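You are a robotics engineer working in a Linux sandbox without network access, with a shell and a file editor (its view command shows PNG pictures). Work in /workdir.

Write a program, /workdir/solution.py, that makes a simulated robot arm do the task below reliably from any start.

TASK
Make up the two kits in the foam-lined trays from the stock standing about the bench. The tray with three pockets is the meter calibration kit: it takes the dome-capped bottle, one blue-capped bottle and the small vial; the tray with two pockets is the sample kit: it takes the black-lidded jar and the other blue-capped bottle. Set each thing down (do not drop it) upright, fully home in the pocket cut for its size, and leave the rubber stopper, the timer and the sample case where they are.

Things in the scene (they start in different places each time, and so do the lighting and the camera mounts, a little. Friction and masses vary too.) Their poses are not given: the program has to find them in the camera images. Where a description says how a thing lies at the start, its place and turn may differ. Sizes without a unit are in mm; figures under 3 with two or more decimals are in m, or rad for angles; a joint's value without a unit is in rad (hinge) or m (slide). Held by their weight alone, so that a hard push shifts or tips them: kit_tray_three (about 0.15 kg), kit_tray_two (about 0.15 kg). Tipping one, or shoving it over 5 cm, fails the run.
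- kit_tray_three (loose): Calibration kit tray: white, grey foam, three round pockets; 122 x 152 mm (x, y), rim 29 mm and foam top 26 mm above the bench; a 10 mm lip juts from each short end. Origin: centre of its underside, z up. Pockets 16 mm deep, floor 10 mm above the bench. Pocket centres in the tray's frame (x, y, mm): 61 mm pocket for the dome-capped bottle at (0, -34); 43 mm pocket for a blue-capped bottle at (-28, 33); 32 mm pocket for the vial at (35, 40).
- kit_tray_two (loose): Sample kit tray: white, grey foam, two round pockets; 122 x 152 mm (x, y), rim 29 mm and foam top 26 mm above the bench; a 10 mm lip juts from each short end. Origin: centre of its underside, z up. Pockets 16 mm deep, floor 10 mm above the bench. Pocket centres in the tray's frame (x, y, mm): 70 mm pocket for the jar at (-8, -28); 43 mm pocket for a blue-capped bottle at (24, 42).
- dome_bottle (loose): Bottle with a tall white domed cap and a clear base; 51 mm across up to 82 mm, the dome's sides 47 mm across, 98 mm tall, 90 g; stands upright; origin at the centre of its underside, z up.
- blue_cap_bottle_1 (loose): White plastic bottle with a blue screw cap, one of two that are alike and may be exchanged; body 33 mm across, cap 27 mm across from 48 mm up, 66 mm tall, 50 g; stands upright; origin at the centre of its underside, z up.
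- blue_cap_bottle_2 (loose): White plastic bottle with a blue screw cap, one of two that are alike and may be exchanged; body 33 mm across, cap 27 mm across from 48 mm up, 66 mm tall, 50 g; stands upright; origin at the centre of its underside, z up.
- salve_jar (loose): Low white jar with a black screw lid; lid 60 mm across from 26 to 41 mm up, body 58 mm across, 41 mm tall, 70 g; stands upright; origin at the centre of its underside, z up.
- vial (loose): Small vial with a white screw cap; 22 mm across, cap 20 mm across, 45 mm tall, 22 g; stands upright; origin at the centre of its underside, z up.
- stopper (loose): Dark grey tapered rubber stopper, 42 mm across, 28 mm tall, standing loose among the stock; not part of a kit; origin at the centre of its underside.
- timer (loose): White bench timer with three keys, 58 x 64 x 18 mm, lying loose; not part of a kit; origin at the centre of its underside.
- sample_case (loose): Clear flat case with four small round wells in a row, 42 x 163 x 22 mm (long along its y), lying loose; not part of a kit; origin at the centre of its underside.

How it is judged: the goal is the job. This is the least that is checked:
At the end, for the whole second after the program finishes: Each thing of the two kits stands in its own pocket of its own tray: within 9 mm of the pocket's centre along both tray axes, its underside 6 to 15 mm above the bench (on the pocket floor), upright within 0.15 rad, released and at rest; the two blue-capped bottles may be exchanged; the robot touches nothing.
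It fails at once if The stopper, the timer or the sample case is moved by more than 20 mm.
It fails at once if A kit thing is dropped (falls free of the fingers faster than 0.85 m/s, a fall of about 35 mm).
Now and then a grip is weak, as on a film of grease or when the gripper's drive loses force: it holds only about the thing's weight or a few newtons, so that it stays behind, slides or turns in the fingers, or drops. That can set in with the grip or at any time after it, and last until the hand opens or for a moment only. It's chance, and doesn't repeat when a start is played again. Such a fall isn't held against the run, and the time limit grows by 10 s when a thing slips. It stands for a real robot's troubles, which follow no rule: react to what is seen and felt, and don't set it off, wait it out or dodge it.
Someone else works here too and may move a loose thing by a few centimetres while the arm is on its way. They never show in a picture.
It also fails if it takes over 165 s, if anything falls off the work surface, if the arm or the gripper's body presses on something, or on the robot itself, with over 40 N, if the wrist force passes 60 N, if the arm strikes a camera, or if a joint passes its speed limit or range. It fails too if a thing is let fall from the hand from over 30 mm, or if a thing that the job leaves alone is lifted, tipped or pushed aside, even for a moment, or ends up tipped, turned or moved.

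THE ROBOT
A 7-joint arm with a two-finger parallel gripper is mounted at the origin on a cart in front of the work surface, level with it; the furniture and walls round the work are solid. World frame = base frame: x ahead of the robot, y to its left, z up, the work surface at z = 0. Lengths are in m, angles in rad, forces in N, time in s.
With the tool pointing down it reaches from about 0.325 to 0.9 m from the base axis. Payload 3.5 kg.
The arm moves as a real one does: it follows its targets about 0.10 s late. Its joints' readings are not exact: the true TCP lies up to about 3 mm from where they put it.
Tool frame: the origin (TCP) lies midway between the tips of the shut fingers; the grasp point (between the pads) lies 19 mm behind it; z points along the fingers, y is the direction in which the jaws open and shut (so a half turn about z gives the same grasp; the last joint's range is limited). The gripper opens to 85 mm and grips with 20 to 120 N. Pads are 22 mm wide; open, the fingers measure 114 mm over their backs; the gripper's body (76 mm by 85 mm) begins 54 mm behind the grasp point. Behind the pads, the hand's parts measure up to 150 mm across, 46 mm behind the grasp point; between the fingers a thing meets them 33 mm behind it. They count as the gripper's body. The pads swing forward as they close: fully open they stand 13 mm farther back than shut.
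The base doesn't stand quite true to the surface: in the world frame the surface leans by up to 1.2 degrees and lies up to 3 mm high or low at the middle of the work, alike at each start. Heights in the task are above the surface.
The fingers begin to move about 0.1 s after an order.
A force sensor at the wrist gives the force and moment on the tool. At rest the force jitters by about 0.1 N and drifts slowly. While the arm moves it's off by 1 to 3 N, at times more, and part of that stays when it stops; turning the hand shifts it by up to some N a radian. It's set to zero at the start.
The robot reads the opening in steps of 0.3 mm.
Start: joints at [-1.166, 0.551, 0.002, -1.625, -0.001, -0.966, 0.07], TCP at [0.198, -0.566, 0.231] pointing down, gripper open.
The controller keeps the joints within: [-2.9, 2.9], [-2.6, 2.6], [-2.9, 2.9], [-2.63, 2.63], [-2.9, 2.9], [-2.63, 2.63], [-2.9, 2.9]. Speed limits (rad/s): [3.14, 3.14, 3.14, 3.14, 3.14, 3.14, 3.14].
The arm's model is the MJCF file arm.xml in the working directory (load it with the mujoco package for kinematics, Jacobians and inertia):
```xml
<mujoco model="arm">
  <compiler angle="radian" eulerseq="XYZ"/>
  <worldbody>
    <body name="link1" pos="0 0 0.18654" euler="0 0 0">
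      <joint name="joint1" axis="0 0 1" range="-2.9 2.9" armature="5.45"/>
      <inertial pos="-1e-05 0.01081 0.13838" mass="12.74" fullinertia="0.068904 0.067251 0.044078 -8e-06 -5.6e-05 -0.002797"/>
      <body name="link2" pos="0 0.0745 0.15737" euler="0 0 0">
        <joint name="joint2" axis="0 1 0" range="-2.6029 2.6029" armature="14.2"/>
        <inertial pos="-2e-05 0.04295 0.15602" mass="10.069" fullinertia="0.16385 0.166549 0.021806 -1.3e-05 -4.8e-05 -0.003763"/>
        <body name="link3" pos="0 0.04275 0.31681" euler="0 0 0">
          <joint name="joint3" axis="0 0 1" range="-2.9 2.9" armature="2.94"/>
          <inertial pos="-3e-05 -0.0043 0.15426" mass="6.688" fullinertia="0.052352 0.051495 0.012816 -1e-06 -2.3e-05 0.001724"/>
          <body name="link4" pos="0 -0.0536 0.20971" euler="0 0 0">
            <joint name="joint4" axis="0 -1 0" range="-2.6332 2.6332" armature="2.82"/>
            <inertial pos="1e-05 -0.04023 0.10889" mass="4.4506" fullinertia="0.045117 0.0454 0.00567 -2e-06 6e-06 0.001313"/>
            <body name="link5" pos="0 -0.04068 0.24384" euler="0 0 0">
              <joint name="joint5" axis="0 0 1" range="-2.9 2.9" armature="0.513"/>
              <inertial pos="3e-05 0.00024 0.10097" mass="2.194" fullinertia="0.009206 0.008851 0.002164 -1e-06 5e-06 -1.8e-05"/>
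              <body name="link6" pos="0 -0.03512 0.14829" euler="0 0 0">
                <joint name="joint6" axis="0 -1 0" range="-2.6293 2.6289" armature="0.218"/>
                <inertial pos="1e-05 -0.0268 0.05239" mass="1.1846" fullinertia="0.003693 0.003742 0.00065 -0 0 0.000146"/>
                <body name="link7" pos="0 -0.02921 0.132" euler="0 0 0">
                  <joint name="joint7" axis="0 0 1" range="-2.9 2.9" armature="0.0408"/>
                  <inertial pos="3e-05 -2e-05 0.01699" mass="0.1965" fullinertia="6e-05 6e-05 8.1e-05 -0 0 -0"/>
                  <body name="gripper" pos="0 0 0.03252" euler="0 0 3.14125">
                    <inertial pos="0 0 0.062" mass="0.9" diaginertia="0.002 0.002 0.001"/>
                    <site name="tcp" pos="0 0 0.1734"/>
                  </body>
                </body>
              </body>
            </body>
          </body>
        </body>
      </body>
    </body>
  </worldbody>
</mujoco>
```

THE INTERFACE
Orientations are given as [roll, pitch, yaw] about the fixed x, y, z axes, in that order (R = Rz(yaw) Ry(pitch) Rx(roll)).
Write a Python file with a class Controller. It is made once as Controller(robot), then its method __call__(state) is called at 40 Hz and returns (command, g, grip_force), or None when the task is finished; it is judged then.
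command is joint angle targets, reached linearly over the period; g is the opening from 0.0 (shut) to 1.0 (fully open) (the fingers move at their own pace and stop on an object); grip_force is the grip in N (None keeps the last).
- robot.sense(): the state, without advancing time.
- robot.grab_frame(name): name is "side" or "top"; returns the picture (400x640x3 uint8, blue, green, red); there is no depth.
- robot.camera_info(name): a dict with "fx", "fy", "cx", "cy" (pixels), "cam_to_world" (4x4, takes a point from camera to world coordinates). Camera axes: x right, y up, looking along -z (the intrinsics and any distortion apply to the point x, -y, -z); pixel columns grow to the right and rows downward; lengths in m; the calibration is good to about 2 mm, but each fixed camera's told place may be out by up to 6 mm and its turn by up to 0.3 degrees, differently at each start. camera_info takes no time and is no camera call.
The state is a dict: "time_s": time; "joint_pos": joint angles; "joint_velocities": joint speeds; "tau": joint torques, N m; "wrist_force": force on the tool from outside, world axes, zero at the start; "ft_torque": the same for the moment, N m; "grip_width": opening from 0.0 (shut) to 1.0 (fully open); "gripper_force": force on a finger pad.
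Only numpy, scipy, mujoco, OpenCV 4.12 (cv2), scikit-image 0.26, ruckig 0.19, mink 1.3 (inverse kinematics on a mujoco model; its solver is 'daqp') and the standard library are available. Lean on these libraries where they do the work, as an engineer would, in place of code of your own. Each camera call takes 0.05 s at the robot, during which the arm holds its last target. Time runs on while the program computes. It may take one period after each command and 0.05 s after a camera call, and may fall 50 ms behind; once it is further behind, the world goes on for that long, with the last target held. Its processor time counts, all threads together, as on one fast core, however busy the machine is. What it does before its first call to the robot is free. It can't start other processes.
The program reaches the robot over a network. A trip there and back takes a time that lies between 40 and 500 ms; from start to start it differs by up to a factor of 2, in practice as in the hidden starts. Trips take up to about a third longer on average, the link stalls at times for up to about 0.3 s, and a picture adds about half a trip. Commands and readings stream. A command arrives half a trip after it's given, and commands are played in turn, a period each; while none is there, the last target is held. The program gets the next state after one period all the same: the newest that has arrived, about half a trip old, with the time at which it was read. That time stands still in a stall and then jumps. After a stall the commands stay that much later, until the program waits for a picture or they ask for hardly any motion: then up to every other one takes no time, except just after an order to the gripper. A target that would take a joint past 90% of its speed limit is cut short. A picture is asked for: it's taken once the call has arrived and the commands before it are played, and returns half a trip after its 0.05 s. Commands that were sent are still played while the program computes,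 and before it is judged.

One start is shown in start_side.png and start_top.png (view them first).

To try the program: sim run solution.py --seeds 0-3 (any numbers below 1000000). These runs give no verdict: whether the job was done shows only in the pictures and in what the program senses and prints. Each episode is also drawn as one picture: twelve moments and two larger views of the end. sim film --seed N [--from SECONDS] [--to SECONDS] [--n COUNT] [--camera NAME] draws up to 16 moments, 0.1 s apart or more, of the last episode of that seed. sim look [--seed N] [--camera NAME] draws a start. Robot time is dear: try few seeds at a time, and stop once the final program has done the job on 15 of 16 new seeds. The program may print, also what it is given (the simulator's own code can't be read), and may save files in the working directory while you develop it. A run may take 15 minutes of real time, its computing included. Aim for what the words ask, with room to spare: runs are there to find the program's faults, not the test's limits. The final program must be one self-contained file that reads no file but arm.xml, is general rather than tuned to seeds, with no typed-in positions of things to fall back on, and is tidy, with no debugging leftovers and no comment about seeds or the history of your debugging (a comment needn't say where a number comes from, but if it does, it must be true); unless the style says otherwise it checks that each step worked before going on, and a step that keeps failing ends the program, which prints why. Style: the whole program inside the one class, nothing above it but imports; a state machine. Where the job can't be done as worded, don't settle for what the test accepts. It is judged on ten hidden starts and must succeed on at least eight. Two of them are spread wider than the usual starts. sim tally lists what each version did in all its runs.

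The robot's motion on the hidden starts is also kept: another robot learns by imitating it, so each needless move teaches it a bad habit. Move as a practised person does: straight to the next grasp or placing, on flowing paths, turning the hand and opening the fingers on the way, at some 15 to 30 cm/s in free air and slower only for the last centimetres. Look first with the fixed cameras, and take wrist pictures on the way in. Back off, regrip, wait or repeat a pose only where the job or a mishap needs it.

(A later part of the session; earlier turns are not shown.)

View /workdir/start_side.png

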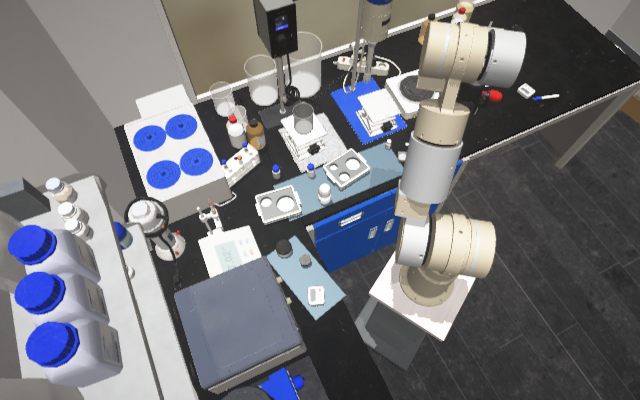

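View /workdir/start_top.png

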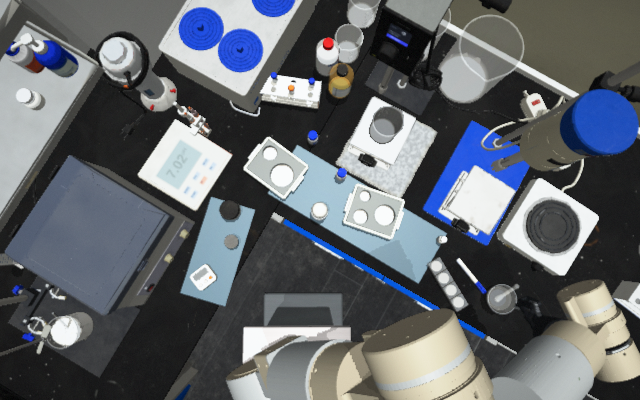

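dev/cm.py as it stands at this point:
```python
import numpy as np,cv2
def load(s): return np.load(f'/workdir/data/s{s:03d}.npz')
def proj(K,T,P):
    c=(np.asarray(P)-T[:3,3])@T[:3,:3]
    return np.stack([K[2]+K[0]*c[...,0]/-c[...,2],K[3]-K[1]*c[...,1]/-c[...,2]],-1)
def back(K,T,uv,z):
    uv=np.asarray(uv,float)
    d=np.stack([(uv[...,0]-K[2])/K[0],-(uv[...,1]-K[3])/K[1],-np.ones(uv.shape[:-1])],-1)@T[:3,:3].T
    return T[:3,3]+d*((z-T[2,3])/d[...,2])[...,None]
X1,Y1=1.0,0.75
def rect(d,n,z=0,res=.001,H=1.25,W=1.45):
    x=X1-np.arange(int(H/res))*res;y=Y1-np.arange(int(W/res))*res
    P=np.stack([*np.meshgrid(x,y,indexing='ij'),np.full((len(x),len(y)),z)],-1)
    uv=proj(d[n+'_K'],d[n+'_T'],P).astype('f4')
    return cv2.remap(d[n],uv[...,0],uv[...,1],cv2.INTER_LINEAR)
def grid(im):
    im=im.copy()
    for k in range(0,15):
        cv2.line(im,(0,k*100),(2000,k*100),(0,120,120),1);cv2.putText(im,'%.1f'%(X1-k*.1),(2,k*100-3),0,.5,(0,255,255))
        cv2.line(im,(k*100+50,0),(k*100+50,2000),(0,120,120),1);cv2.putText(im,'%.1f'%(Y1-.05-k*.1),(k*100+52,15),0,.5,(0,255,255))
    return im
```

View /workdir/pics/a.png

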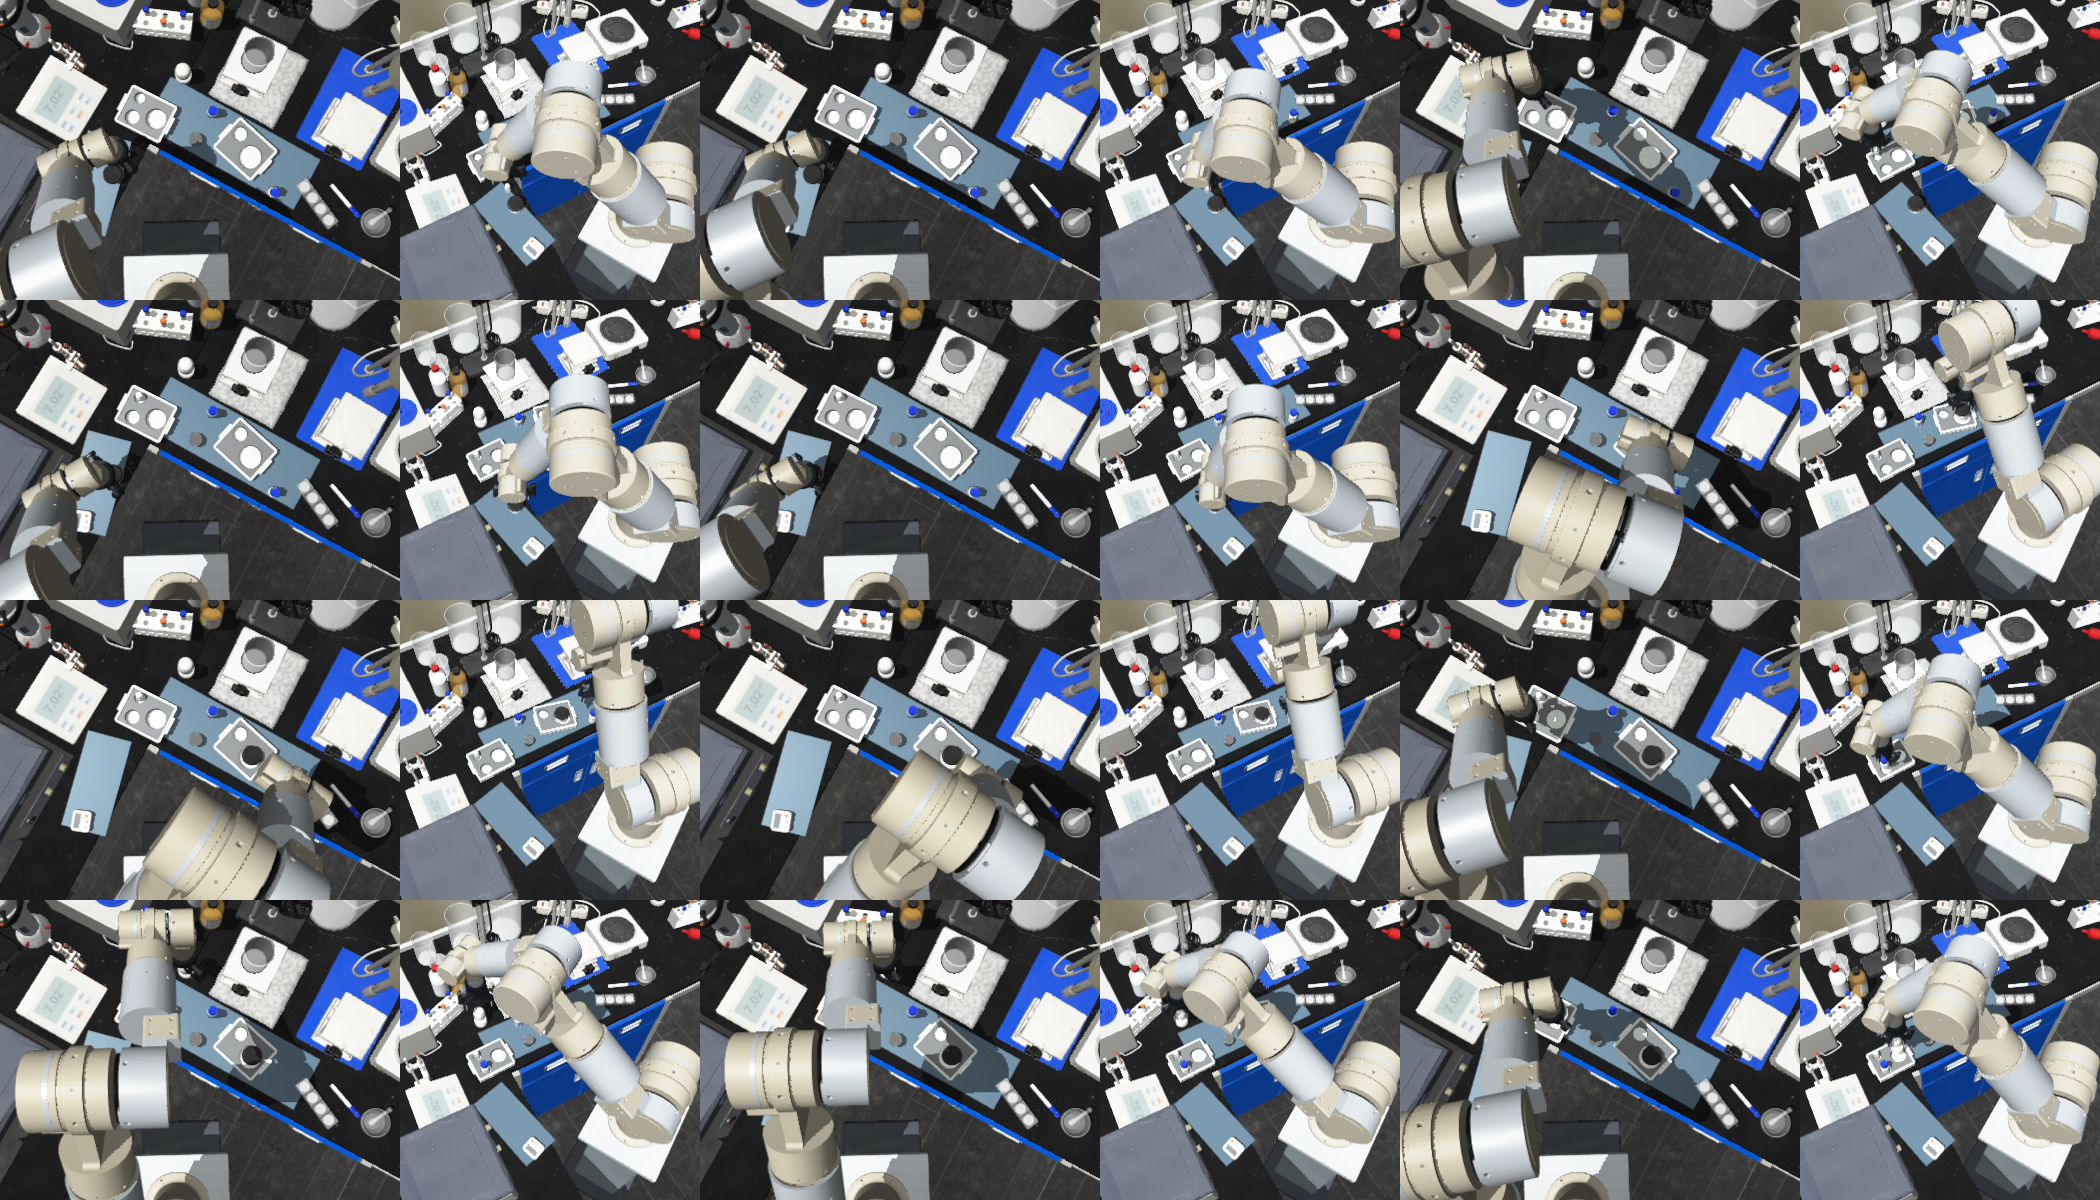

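```bash
cd /workdir; cat > dev/f.py <<'E'
from cm import *; import pickle,mujoco
L,P=pickle.load(open('data/exp.pk','rb'))
m=mujoco.MjModel.from_xml_path('arm.xml');d=mujoco.MjData(m)
ARM=[('link1',(0,-.03,.157),(0,.14,.157),.09),('link2',(0,.043,0),(0,.043,.44),.072),('link3',(0,.02,.21),(0,-.11,.21),.08),
('link4',(0,-.04,0),(0,-.04,.33),.055),('link5',(0,.02,.148),(0,-.07,.148),.048),('link6',(0,-.029,0),(0,-.029,.16),.042),('gripper',(0,0,0),(0,0,.07),.043),
('gripper',(0,.03,.07),(0,.055,.11),.02),('gripper',(0,-.03,.07),(0,-.055,.11),.02),('gripper',(0,.05,.11),(0,.047,.15),.013),('gripper',(0,-.05,.11),(0,-.047,.15),.013)]
ims=[]
for i in(0,3,6,7,10,4):
    p=P[i];d.qpos[:]=p['q'];mujoco.mj_kinematics(m,d);row=[]
    for c in('top','side'):
        im=cv2.resize(p[c],None,fx=2,fy=2);mask=np.zeros(im.shape[:2],'u1');K,T=p[c+'_K'],p[c+'_T']
        for b,a,e,r in ARM:
            B=d.body(b);w=B.xpos+np.linspace(a,e,20)@B.xmat.reshape(3,3).T
            for x,u in zip(w,proj(K,T,w)): cv2.circle(mask,tuple(np.int32(u*2)),int(2*K[0]*r/-((x-T[:3,3])@T[:3,2])),1,-1)
        cv2.drawContours(im,cv2.findContours(mask,cv2.RETR_LIST,1)[0],-1,(0,0,255),1);row.append(cv2.resize(im[:,300:1200],None,fx=.6,fy=.6,interpolation=cv2.INTER_AREA))
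    ims.append(np.hstack(row))
cv2.imwrite('pics/a.png',np.vstack([np.hstack(ims[i:i+2]) for i in(0,2,4)]))
# bench plane from stereo of flat features
med={n:np.median([rect(load(s),n) for s in range(24)],0).astype('f4') for n in('top','side')}
C={n:np.mean([load(s)[n+'_T'][:3,3] for s in range(24)],0) for n in med}
for x,y in[(.697,0),(.425,-.45),(.5,.13),(.213,.215),(.255,.345),(.28,-.365),(.5,-.385),(.53,-.31),(.645,-.115),(.74,-.43),(.775,-.55),(.39,-.575),(-.0,.16),(.15,.16)]:
    i,j=int((X1-x)*1e3),int((Y1-y)*1e3);a=med['top'][i-22:i+22,j-22:j+22,0];b=med['side'][i-32:i+32,j-32:j+32,0]
    r=cv2.matchTemplate(cv2.resize(b,None,fx=4,fy=4),cv2.resize(a,None,fx=4,fy=4),cv2.TM_CCOEFF_NORMED);k=np.array(np.unravel_index(r.argmax(),r.shape))/4-10
    v=(np.array([x,y])-C['side'][:2])/C['side'][2]-(np.array([x,y])-C['top'][:2])/C['top'][2]
    print(x,y,-k,'z %.1f perp %.1f'%(-k@v/(v@v),-k@[v[1],-v[0]]/np.linalg.norm(v)),r.max())
E
python dev/f.py
```

View /workdir/pics/a.png

```text
0.697 0 [-1.5   0.75] z -2.7 perp 1.1 0.9836738
0.425 -0.45 [ 2.5 -2. ] z 6.2 perp -1.3 0.98877364
0.5 0.13 [-2.5  1.5] z -4.8 perp 1.6 0.9929766
0.213 0.215 [-2.25  1.  ] z -3.7 perp 1.6 0.99368036
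0.255 0.345 [-3.5   2.25] z -6.8 perp 2.2 0.9963221
0.28 -0.365 [ 8.25 -1.75] z 11.2 perp -6.5 0.9137206
0.5 -0.385 [ 3.25 -4.25] z 11.0 perp -1.0 0.98767835
0.53 -0.31 [-0.75  1.5 ] z -3.5 perp 0.0 0.951502
0.645 -0.115 [0.25 1.25] z -2.1 perp -0.8 0.94124067
0.74 -0.43 [ 0.75 -0.25] z 1.2 perp -0.6 0.9930567
0.775 -0.55 [ 4.5  -6.75] z 17.4 perp -1.2 0.98474216
0.39 -0.575 [ 5.   -7.75] z 19.6 perp -0.8 0.9911581
-0.0 0.16 [-2.  4.] z -8.7 perp -0.1 0.26873827
0.15 0.16 [-2.5  5. ] z -10.9 perp -0.1 0.991769
```

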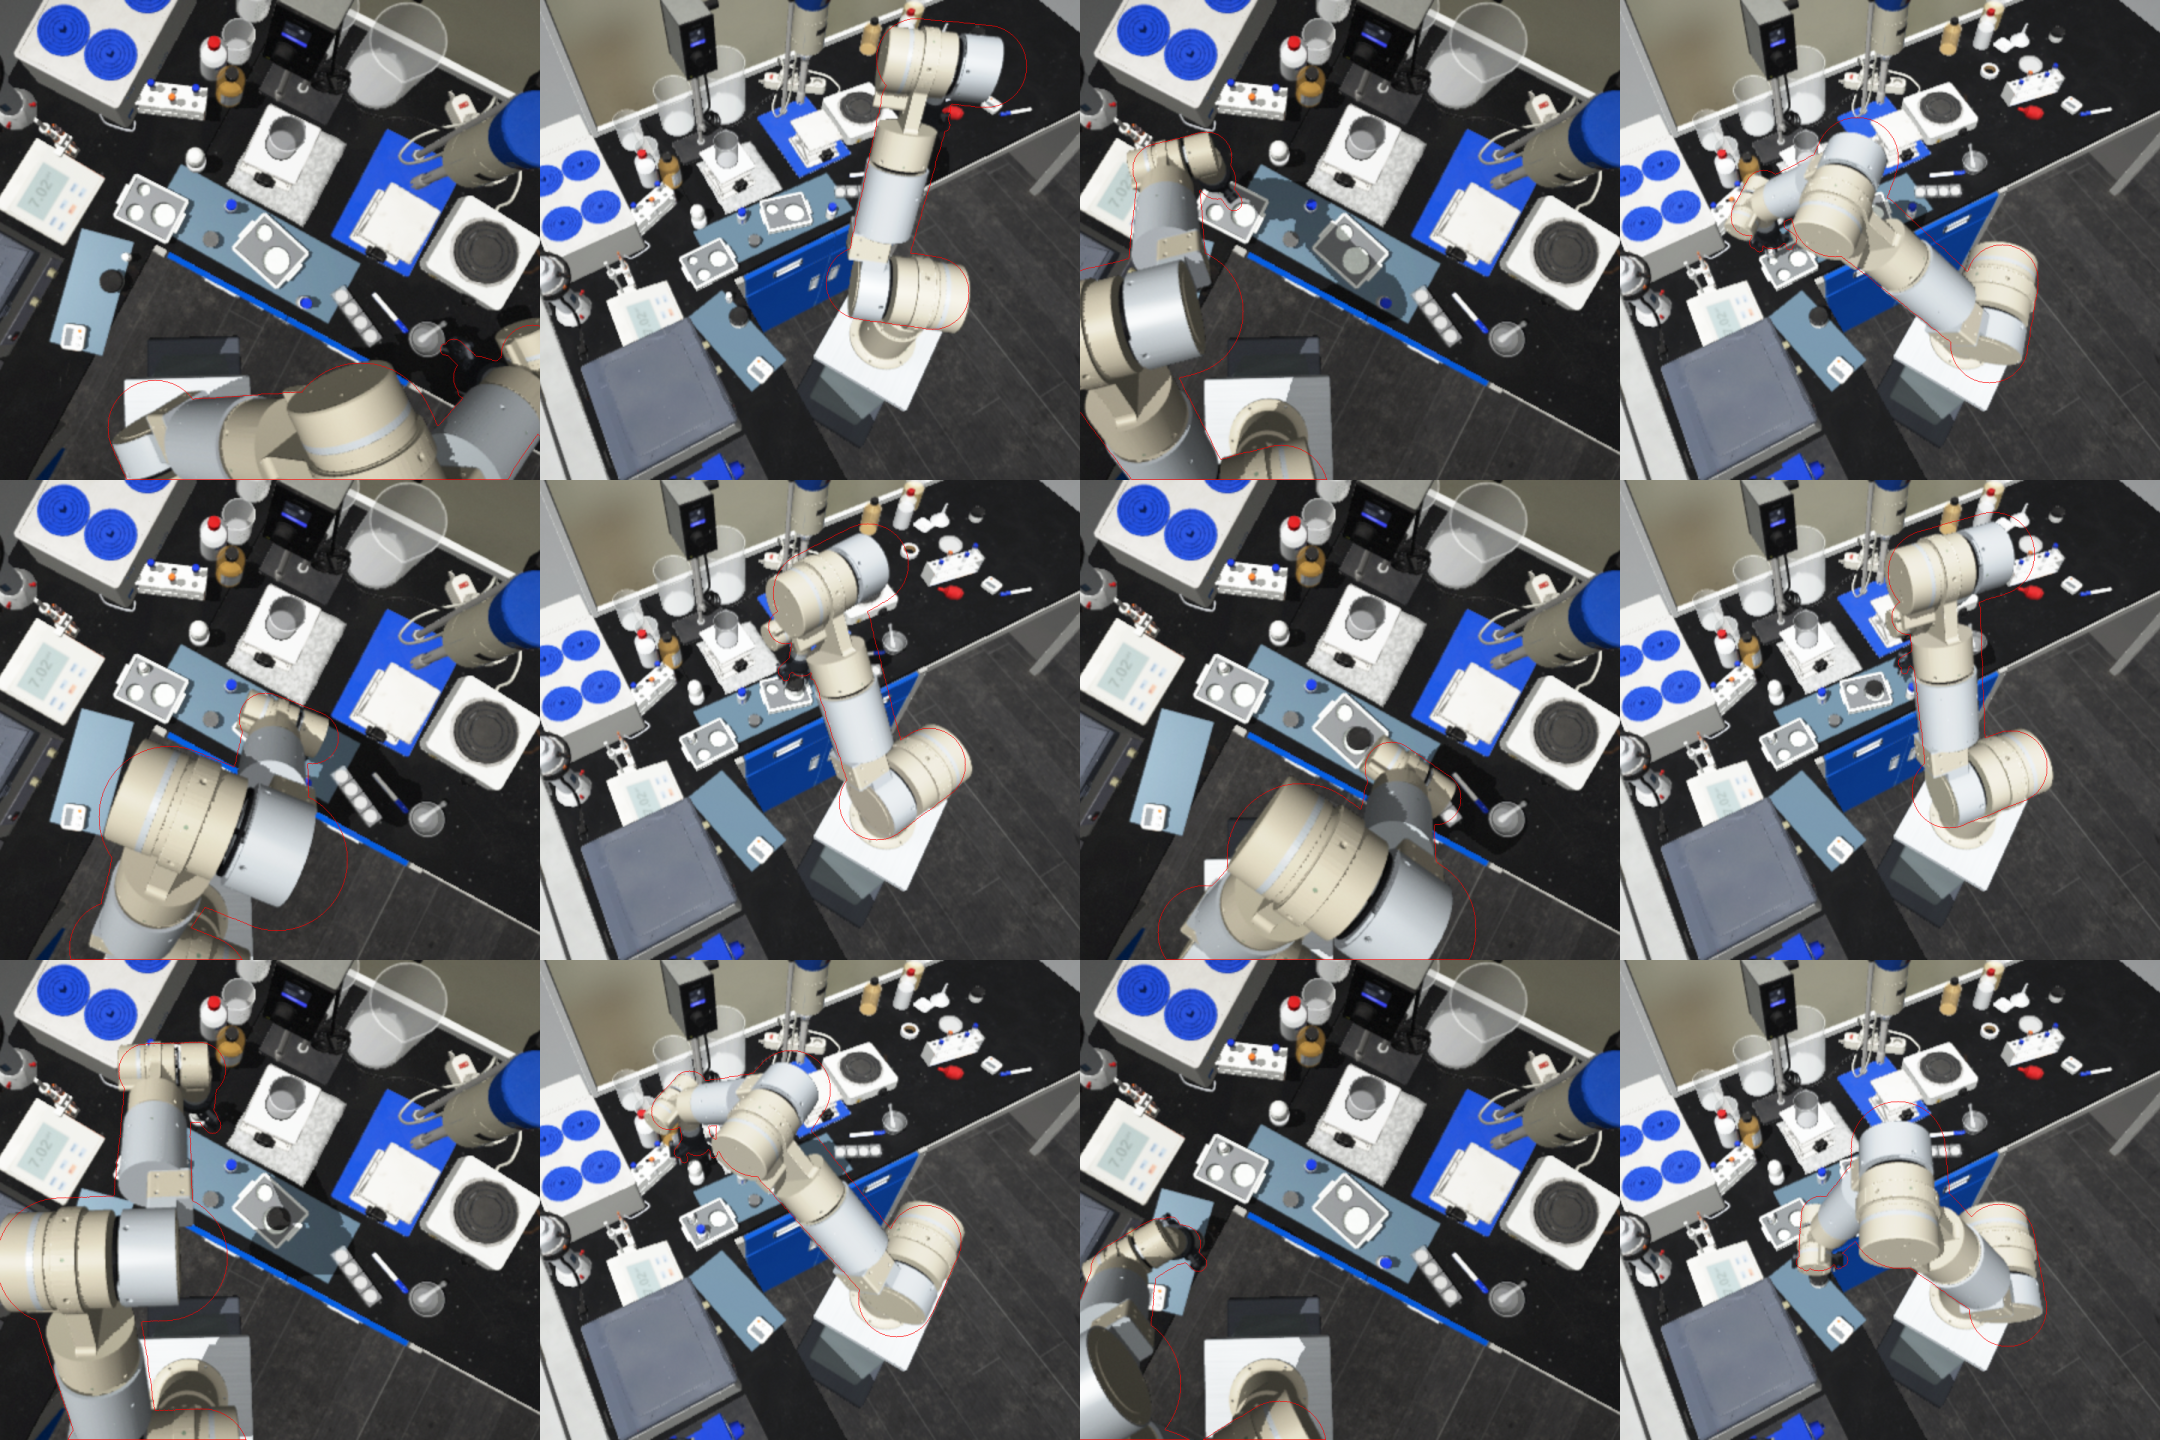

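```bash
cd /workdir; cat > dev/g.py <<'E'
from cm import *; import mujoco,mink
m=mujoco.MjModel.from_xml_path('arm.xml');cfg=mink.Configuration(m);d=cfg.data;D=load(2)
ARM=[('link1',(0,-.09,.157),(0,.17,.157),.092),('link2',(0,.043,0),(0,.043,.46),.07),('link3',(0,.085,.21),(0,-.135,.21),.078),
('link4',(0,-.04,0),(0,-.04,.36),.055),('link5',(0,.05,.148),(0,-.095,.148),.047),('link6',(0,-.029,0),(0,-.029,.165),.042),('gripper',(0,0,0),(0,0,.10),.043),
('gripper',(0,.03,.06),(0,.055,.12),.022),('gripper',(0,-.03,.06),(0,-.055,.12),.022),('gripper',(0,.05,.11),(0,.047,.165),.014),('gripper',(0,-.05,.11),(0,-.047,.165),.014)]
task=mink.FrameTask('tcp','site',1.0,0.5);post=mink.PostureTask(m,[0,0,.03,0,0,0,0])
a=np.linspace(0,6.28,12,endpoint=False)
def vis(c,P):
    mask=np.zeros((400,640),'u1');K,T=D[c+'_K'],D[c+'_T']
    for b,p,e,r in ARM:
        p,e=np.array(p),np.array(e);u=np.array([1,0,0]);v=np.cross(u,(e-p)/np.linalg.norm(e-p));ring=r*(np.outer(np.cos(a),u)+np.outer(np.sin(a),v))
        B=d.body(b);w=B.xpos+np.vstack([p+ring,e+ring])@B.xmat.reshape(3,3).T
        cv2.fillConvexPoly(mask,cv2.convexHull(np.int32(proj(K,T,w))),1)
    u=np.int32(proj(K,T,P));return 1-mask[u[:,1],u[:,0]].mean()
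for h in(.04,.08):
 for x,y in[(.27,.33),(.33,.22),(.46,.18),(.52,.26),(.58,.08),(.72,0),(.52,-.05),(.62,-.12),(.45,-.22),(.33,-.3),(.42,-.38),(.3,-.4)]:
  o=''
  for sw in(-.9,-.6,-.3,0,.3,.6,.9):
    yaw=np.arctan2(y-.63,x-.09);cfg.update(np.array([np.arctan2(y,x),.5,sw,-1.9,0,-.6,0]));post.set_target(np.eye(7)[2]*sw)
    task.set_target(mink.SE3.from_rotation_and_translation(mink.SO3.from_rpy_radians(np.pi,0,yaw),np.array([x,y,.06+h])))
    for _ in range(40): cfg.integrate_inplace(mink.solve_ik(cfg,[task,post],.025,'daqp',damping=1e-3),.025)
    P=np.vstack([np.c_[x+.025*np.cos(a),y+.025*np.sin(a),0*a+z] for z in(0,.06)])
    o+=' | %.1f %.1f q5 %4.1f q6 %4.1f'%(vis('top',P),vis('side',P),cfg.q[4],cfg.q[5])
  print(h,(x,y),o)
E
python dev/g.py
```

```text
0.04 (0.27, 0.33)  | 0.6 0.0 q5  1.1 q6 -0.8 | 0.6 0.0 q5  0.7 q6 -0.6 | 0.6 0.0 q5  0.4 q6 -0.5 | 0.6 0.2 q5  0.0 q6 -0.4 | 0.6 0.4 q5 -0.4 q6 -0.4 | 0.6 0.4 q5 -0.6 q6 -0.4 | 0.6 0.4 q5 -0.8 q6 -0.5
0.04 (0.33, 0.22)  | 0.4 0.2 q5  1.1 q6 -0.8 | 0.4 0.6 q5  0.8 q6 -0.6 | 0.4 0.6 q5  0.4 q6 -0.4 | 0.4 0.5 q5  0.0 q6 -0.4 | 0.4 0.6 q5 -0.4 q6 -0.3 | 0.4 0.6 q5 -0.7 q6 -0.4 | 0.4 0.6 q5 -0.9 q6 -0.4
0.04 (0.46, 0.18)  | 0.1 0.0 q5  1.0 q6 -0.9 | 0.1 0.8 q5  0.7 q6 -0.7 | 0.1 0.8 q5  0.4 q6 -0.6 | 0.1 0.8 q5  0.0 q6 -0.5 | 0.1 0.8 q5 -0.3 q6 -0.5 | 0.1 0.8 q5 -0.6 q6 -0.5 | 0.1 0.8 q5 -0.8 q6 -0.6
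0.04 (0.52, 0.26)  | 0.2 0.0 q5  1.0 q6 -1.0 | 0.2 0.8 q5  0.7 q6 -0.8 | 0.2 0.8 q5  0.3 q6 -0.7 | 0.2 0.8 q5  0.0 q6 -0.7 | 0.2 0.8 q5 -0.3 q6 -0.6 | 0.2 0.8 q5 -0.5 q6 -0.7 | 0.2 0.8 q5 -0.7 q6 -0.8
0.04 (0.58, 0.08)  | 0.0 0.0 q5  1.0 q6 -1.0 | 0.0 0.1 q5  0.7 q6 -0.9 | 0.0 0.1 q5  0.3 q6 -0.7 | 0.0 0.9 q5  0.0 q6 -0.7 | 0.0 0.9 q5 -0.3 q6 -0.7 | 0.0 0.9 q5 -0.5 q6 -0.7 | 0.0 0.9 q5 -0.7 q6 -0.8
0.04 (0.72, 0)  | 0.3 0.0 q5  0.9 q6 -1.2 | 0.3 0.1 q5  0.6 q6 -1.1 | 0.3 0.1 q5  0.3 q6 -1.0 | 0.3 1.0 q5  0.0 q6 -0.9 | 0.0 1.0 q5 -0.3 q6 -0.9 | 0.0 1.0 q5 -0.5 q6 -0.9 | 0.0 1.0 q5 -0.7 q6 -1.0
0.04 (0.52, -0.05)  | 0.0 0.0 q5  1.0 q6 -0.9 | 0.0 0.0 q5  0.7 q6 -0.8 | 0.0 0.2 q5  0.3 q6 -0.6 | 0.0 1.0 q5  0.0 q6 -0.6 | 0.0 1.0 q5 -0.3 q6 -0.5 | 0.0 1.0 q5 -0.6 q6 -0.6 | 0.0 1.0 q5 -0.8 q6 -0.7
0.04 (0.62, -0.12)  | 0.2 0.0 q5  1.0 q6 -1.1 | 0.2 0.0 q5  0.6 q6 -0.9 | 0.2 0.0 q5  0.3 q6 -0.8 | 0.0 1.0 q5  0.0 q6 -0.7 | 0.0 1.0 q5 -0.3 q6 -0.7 | 0.0 1.0 q5 -0.5 q6 -0.8 | 0.0 1.0 q5 -0.7 q6 -0.9
0.04 (0.45, -0.22)  | 0.0 0.2 q5  1.0 q6 -0.9 | 0.0 0.0 q5  0.7 q6 -0.7 | 0.0 0.5 q5  0.3 q6 -0.6 | 0.0 1.0 q5  0.0 q6 -0.5 | 0.0 1.0 q5 -0.3 q6 -0.5 | 0.0 1.0 q5 -0.6 q6 -0.5 | 0.0 1.0 q5 -0.8 q6 -0.6
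0.04 (0.33, -0.3)  | 0.0 0.2 q5  1.0 q6 -0.9 | 0.0 0.0 q5  0.7 q6 -0.7 | 0.0 0.0 q5  0.4 q6 -0.5 | 0.0 0.5 q5  0.0 q6 -0.4 | 0.0 1.0 q5 -0.3 q6 -0.4 | 0.0 1.0 q5 -0.6 q6 -0.4 | 0.2 1.0 q5 -0.8 q6 -0.5
0.04 (0.42, -0.38)  | 0.1 0.7 q5  1.0 q6 -1.0 | 0.0 0.0 q5  0.7 q6 -0.8 | 0.0 0.0 q5  0.3 q6 -0.7 | 0.1 0.7 q5  0.0 q6 -0.6 | 0.1 1.0 q5 -0.3 q6 -0.6 | 0.0 1.0 q5 -0.5 q6 -0.7 | 0.1 1.0 q5 -0.7 q6 -0.7
0.04 (0.3, -0.4)  | 0.0 0.8 q5  1.0 q6 -0.9 | 0.0 0.0 q5  0.7 q6 -0.7 | 0.1 0.0 q5  0.3 q6 -0.6 | 0.4 0.0 q5  0.0 q6 -0.5 | 0.2 0.5 q5 -0.3 q6 -0.5 | 0.3 1.0 q5 -0.6 q6 -0.5 | 0.3 1.0 q5 -0.8 q6 -0.6
0.08 (0.27, 0.33)  | 0.7 0.0 q5  0.9 q6 -0.9 | 0.7 0.1 q5  0.6 q6 -0.7 | 0.7 0.0 q5  0.3 q6 -0.6 | 0.7 0.3 q5  0.0 q6 -0.5 | 0.7 0.5 q5 -0.2 q6 -0.5 | 0.7 0.5 q5 -0.4 q6 -0.5 | 0.7 0.5 q5 -0.5 q6 -0.5
0.08 (0.33, 0.22)  | 0.5 0.7 q5  0.9 q6 -0.8 | 0.5 0.8 q5  0.6 q6 -0.6 | 0.5 0.8 q5  0.3 q6 -0.5 | 0.5 0.8 q5  0.0 q6 -0.5 | 0.5 0.8 q5 -0.2 q6 -0.5 | 0.5 0.8 q5 -0.4 q6 -0.5 | 0.5 0.8 q5 -0.5 q6 -0.5
0.08 (0.46, 0.18)  | 0.3 0.5 q5  0.9 q6 -0.9 | 0.3 0.9 q5  0.6 q6 -0.8 | 0.3 0.9 q5  0.3 q6 -0.7 | 0.3 0.9 q5  0.0 q6 -0.6 | 0.3 0.9 q5 -0.2 q6 -0.6 | 0.3 0.9 q5 -0.4 q6 -0.6 | 0.3 0.9 q5 -0.6 q6 -0.7
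0.08 (0.52, 0.26)  | 0.3 0.3 q5  0.9 q6 -1.1 | 0.3 0.9 q5  0.6 q6 -0.9 | 0.3 0.9 q5  0.3 q6 -0.8 | 0.3 0.9 q5  0.0 q6 -0.7 | 0.3 0.9 q5 -0.2 q6 -0.7 | 0.3 0.9 q5 -0.4 q6 -0.8 | 0.3 0.9 q5 -0.6 q6 -0.8
0.08 (0.58, 0.08)  | 0.0 0.0 q5  0.9 q6 -1.1 | 0.0 0.4 q5  0.6 q6 -0.9 | 0.0 0.8 q5  0.3 q6 -0.8 | 0.0 1.0 q5  0.0 q6 -0.8 | 0.0 1.0 q5 -0.2 q6 -0.7 | 0.0 1.0 q5 -0.4 q6 -0.8 | 0.0 1.0 q5 -0.6 q6 -0.8
0.08 (0.72, 0)  | 0.4 0.1 q5  0.9 q6 -1.2 | 0.4 0.2 q5  0.6 q6 -1.1 | 0.4 0.2 q5  0.3 q6 -1.0 | 0.4 1.0 q5  0.0 q6 -1.0 | 0.0 1.0 q5 -0.3 q6 -1.0 | 0.0 1.0 q5 -0.5 q6 -1.0 | 0.0 1.0 q5 -0.7 q6 -1.1
0.08 (0.52, -0.05)  | 0.0 0.0 q5  0.9 q6 -1.0 | 0.0 0.0 q5  0.6 q6 -0.8 | 0.0 0.8 q5  0.3 q6 -0.7 | 0.0 1.0 q5  0.0 q6 -0.7 | 0.0 1.0 q5 -0.2 q6 -0.6 | 0.0 1.0 q5 -0.4 q6 -0.7 | 0.0 1.0 q5 -0.6 q6 -0.7
0.08 (0.62, -0.12)  | 0.3 0.0 q5  0.9 q6 -1.1 | 0.3 0.0 q5  0.6 q6 -1.0 | 0.2 0.2 q5  0.3 q6 -0.9 | 0.0 1.0 q5  0.0 q6 -0.8 | 0.0 1.0 q5 -0.2 q6 -0.8 | 0.0 1.0 q5 -0.5 q6 -0.8 | 0.0 1.0 q5 -0.6 q6 -0.9
0.08 (0.45, -0.22)  | 0.0 0.0 q5  0.9 q6 -1.0 | 0.0 0.0 q5  0.6 q6 -0.8 | 0.0 0.8 q5  0.3 q6 -0.7 | 0.0 1.0 q5  0.0 q6 -0.6 | 0.0 1.0 q5 -0.2 q6 -0.6 | 0.0 1.0 q5 -0.4 q6 -0.6 | 0.0 1.0 q5 -0.6 q6 -0.7
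0.08 (0.33, -0.3)  | 0.0 0.0 q5  0.9 q6 -0.9 | 0.0 0.0 q5  0.6 q6 -0.7 | 0.0 0.0 q5  0.3 q6 -0.6 | 0.0 0.8 q5  0.0 q6 -0.5 | 0.0 1.0 q5 -0.2 q6 -0.5 | 0.0 1.0 q5 -0.4 q6 -0.5 | 0.0 1.0 q5 -0.6 q6 -0.6
0.08 (0.42, -0.38)  | 0.0 0.4 q5  0.9 q6 -1.0 | 0.0 0.0 q5  0.6 q6 -0.9 | 0.0 0.0 q5  0.3 q6 -0.8 | 0.2 0.9 q5  0.0 q6 -0.7 | 0.3 1.0 q5 -0.2 q6 -0.7 | 0.2 1.0 q5 -0.4 q6 -0.7 | 0.2 1.0 q5 -0.6 q6 -0.8
0.08 (0.3, -0.4)  | 0.0 0.6 q5  0.9 q6 -1.0 | 0.0 0.0 q5  0.6 q6 -0.8 | 0.4 0.0 q5  0.3 q6 -0.7 | 0.7 0.0 q5  0.0 q6 -0.6 | 0.6 0.5 q5 -0.2 q6 -0.6 | 0.5 1.0 q5 -0.4 q6 -0.6 | 0.5 1.0 q5 -0.6 q6 -0.7
```

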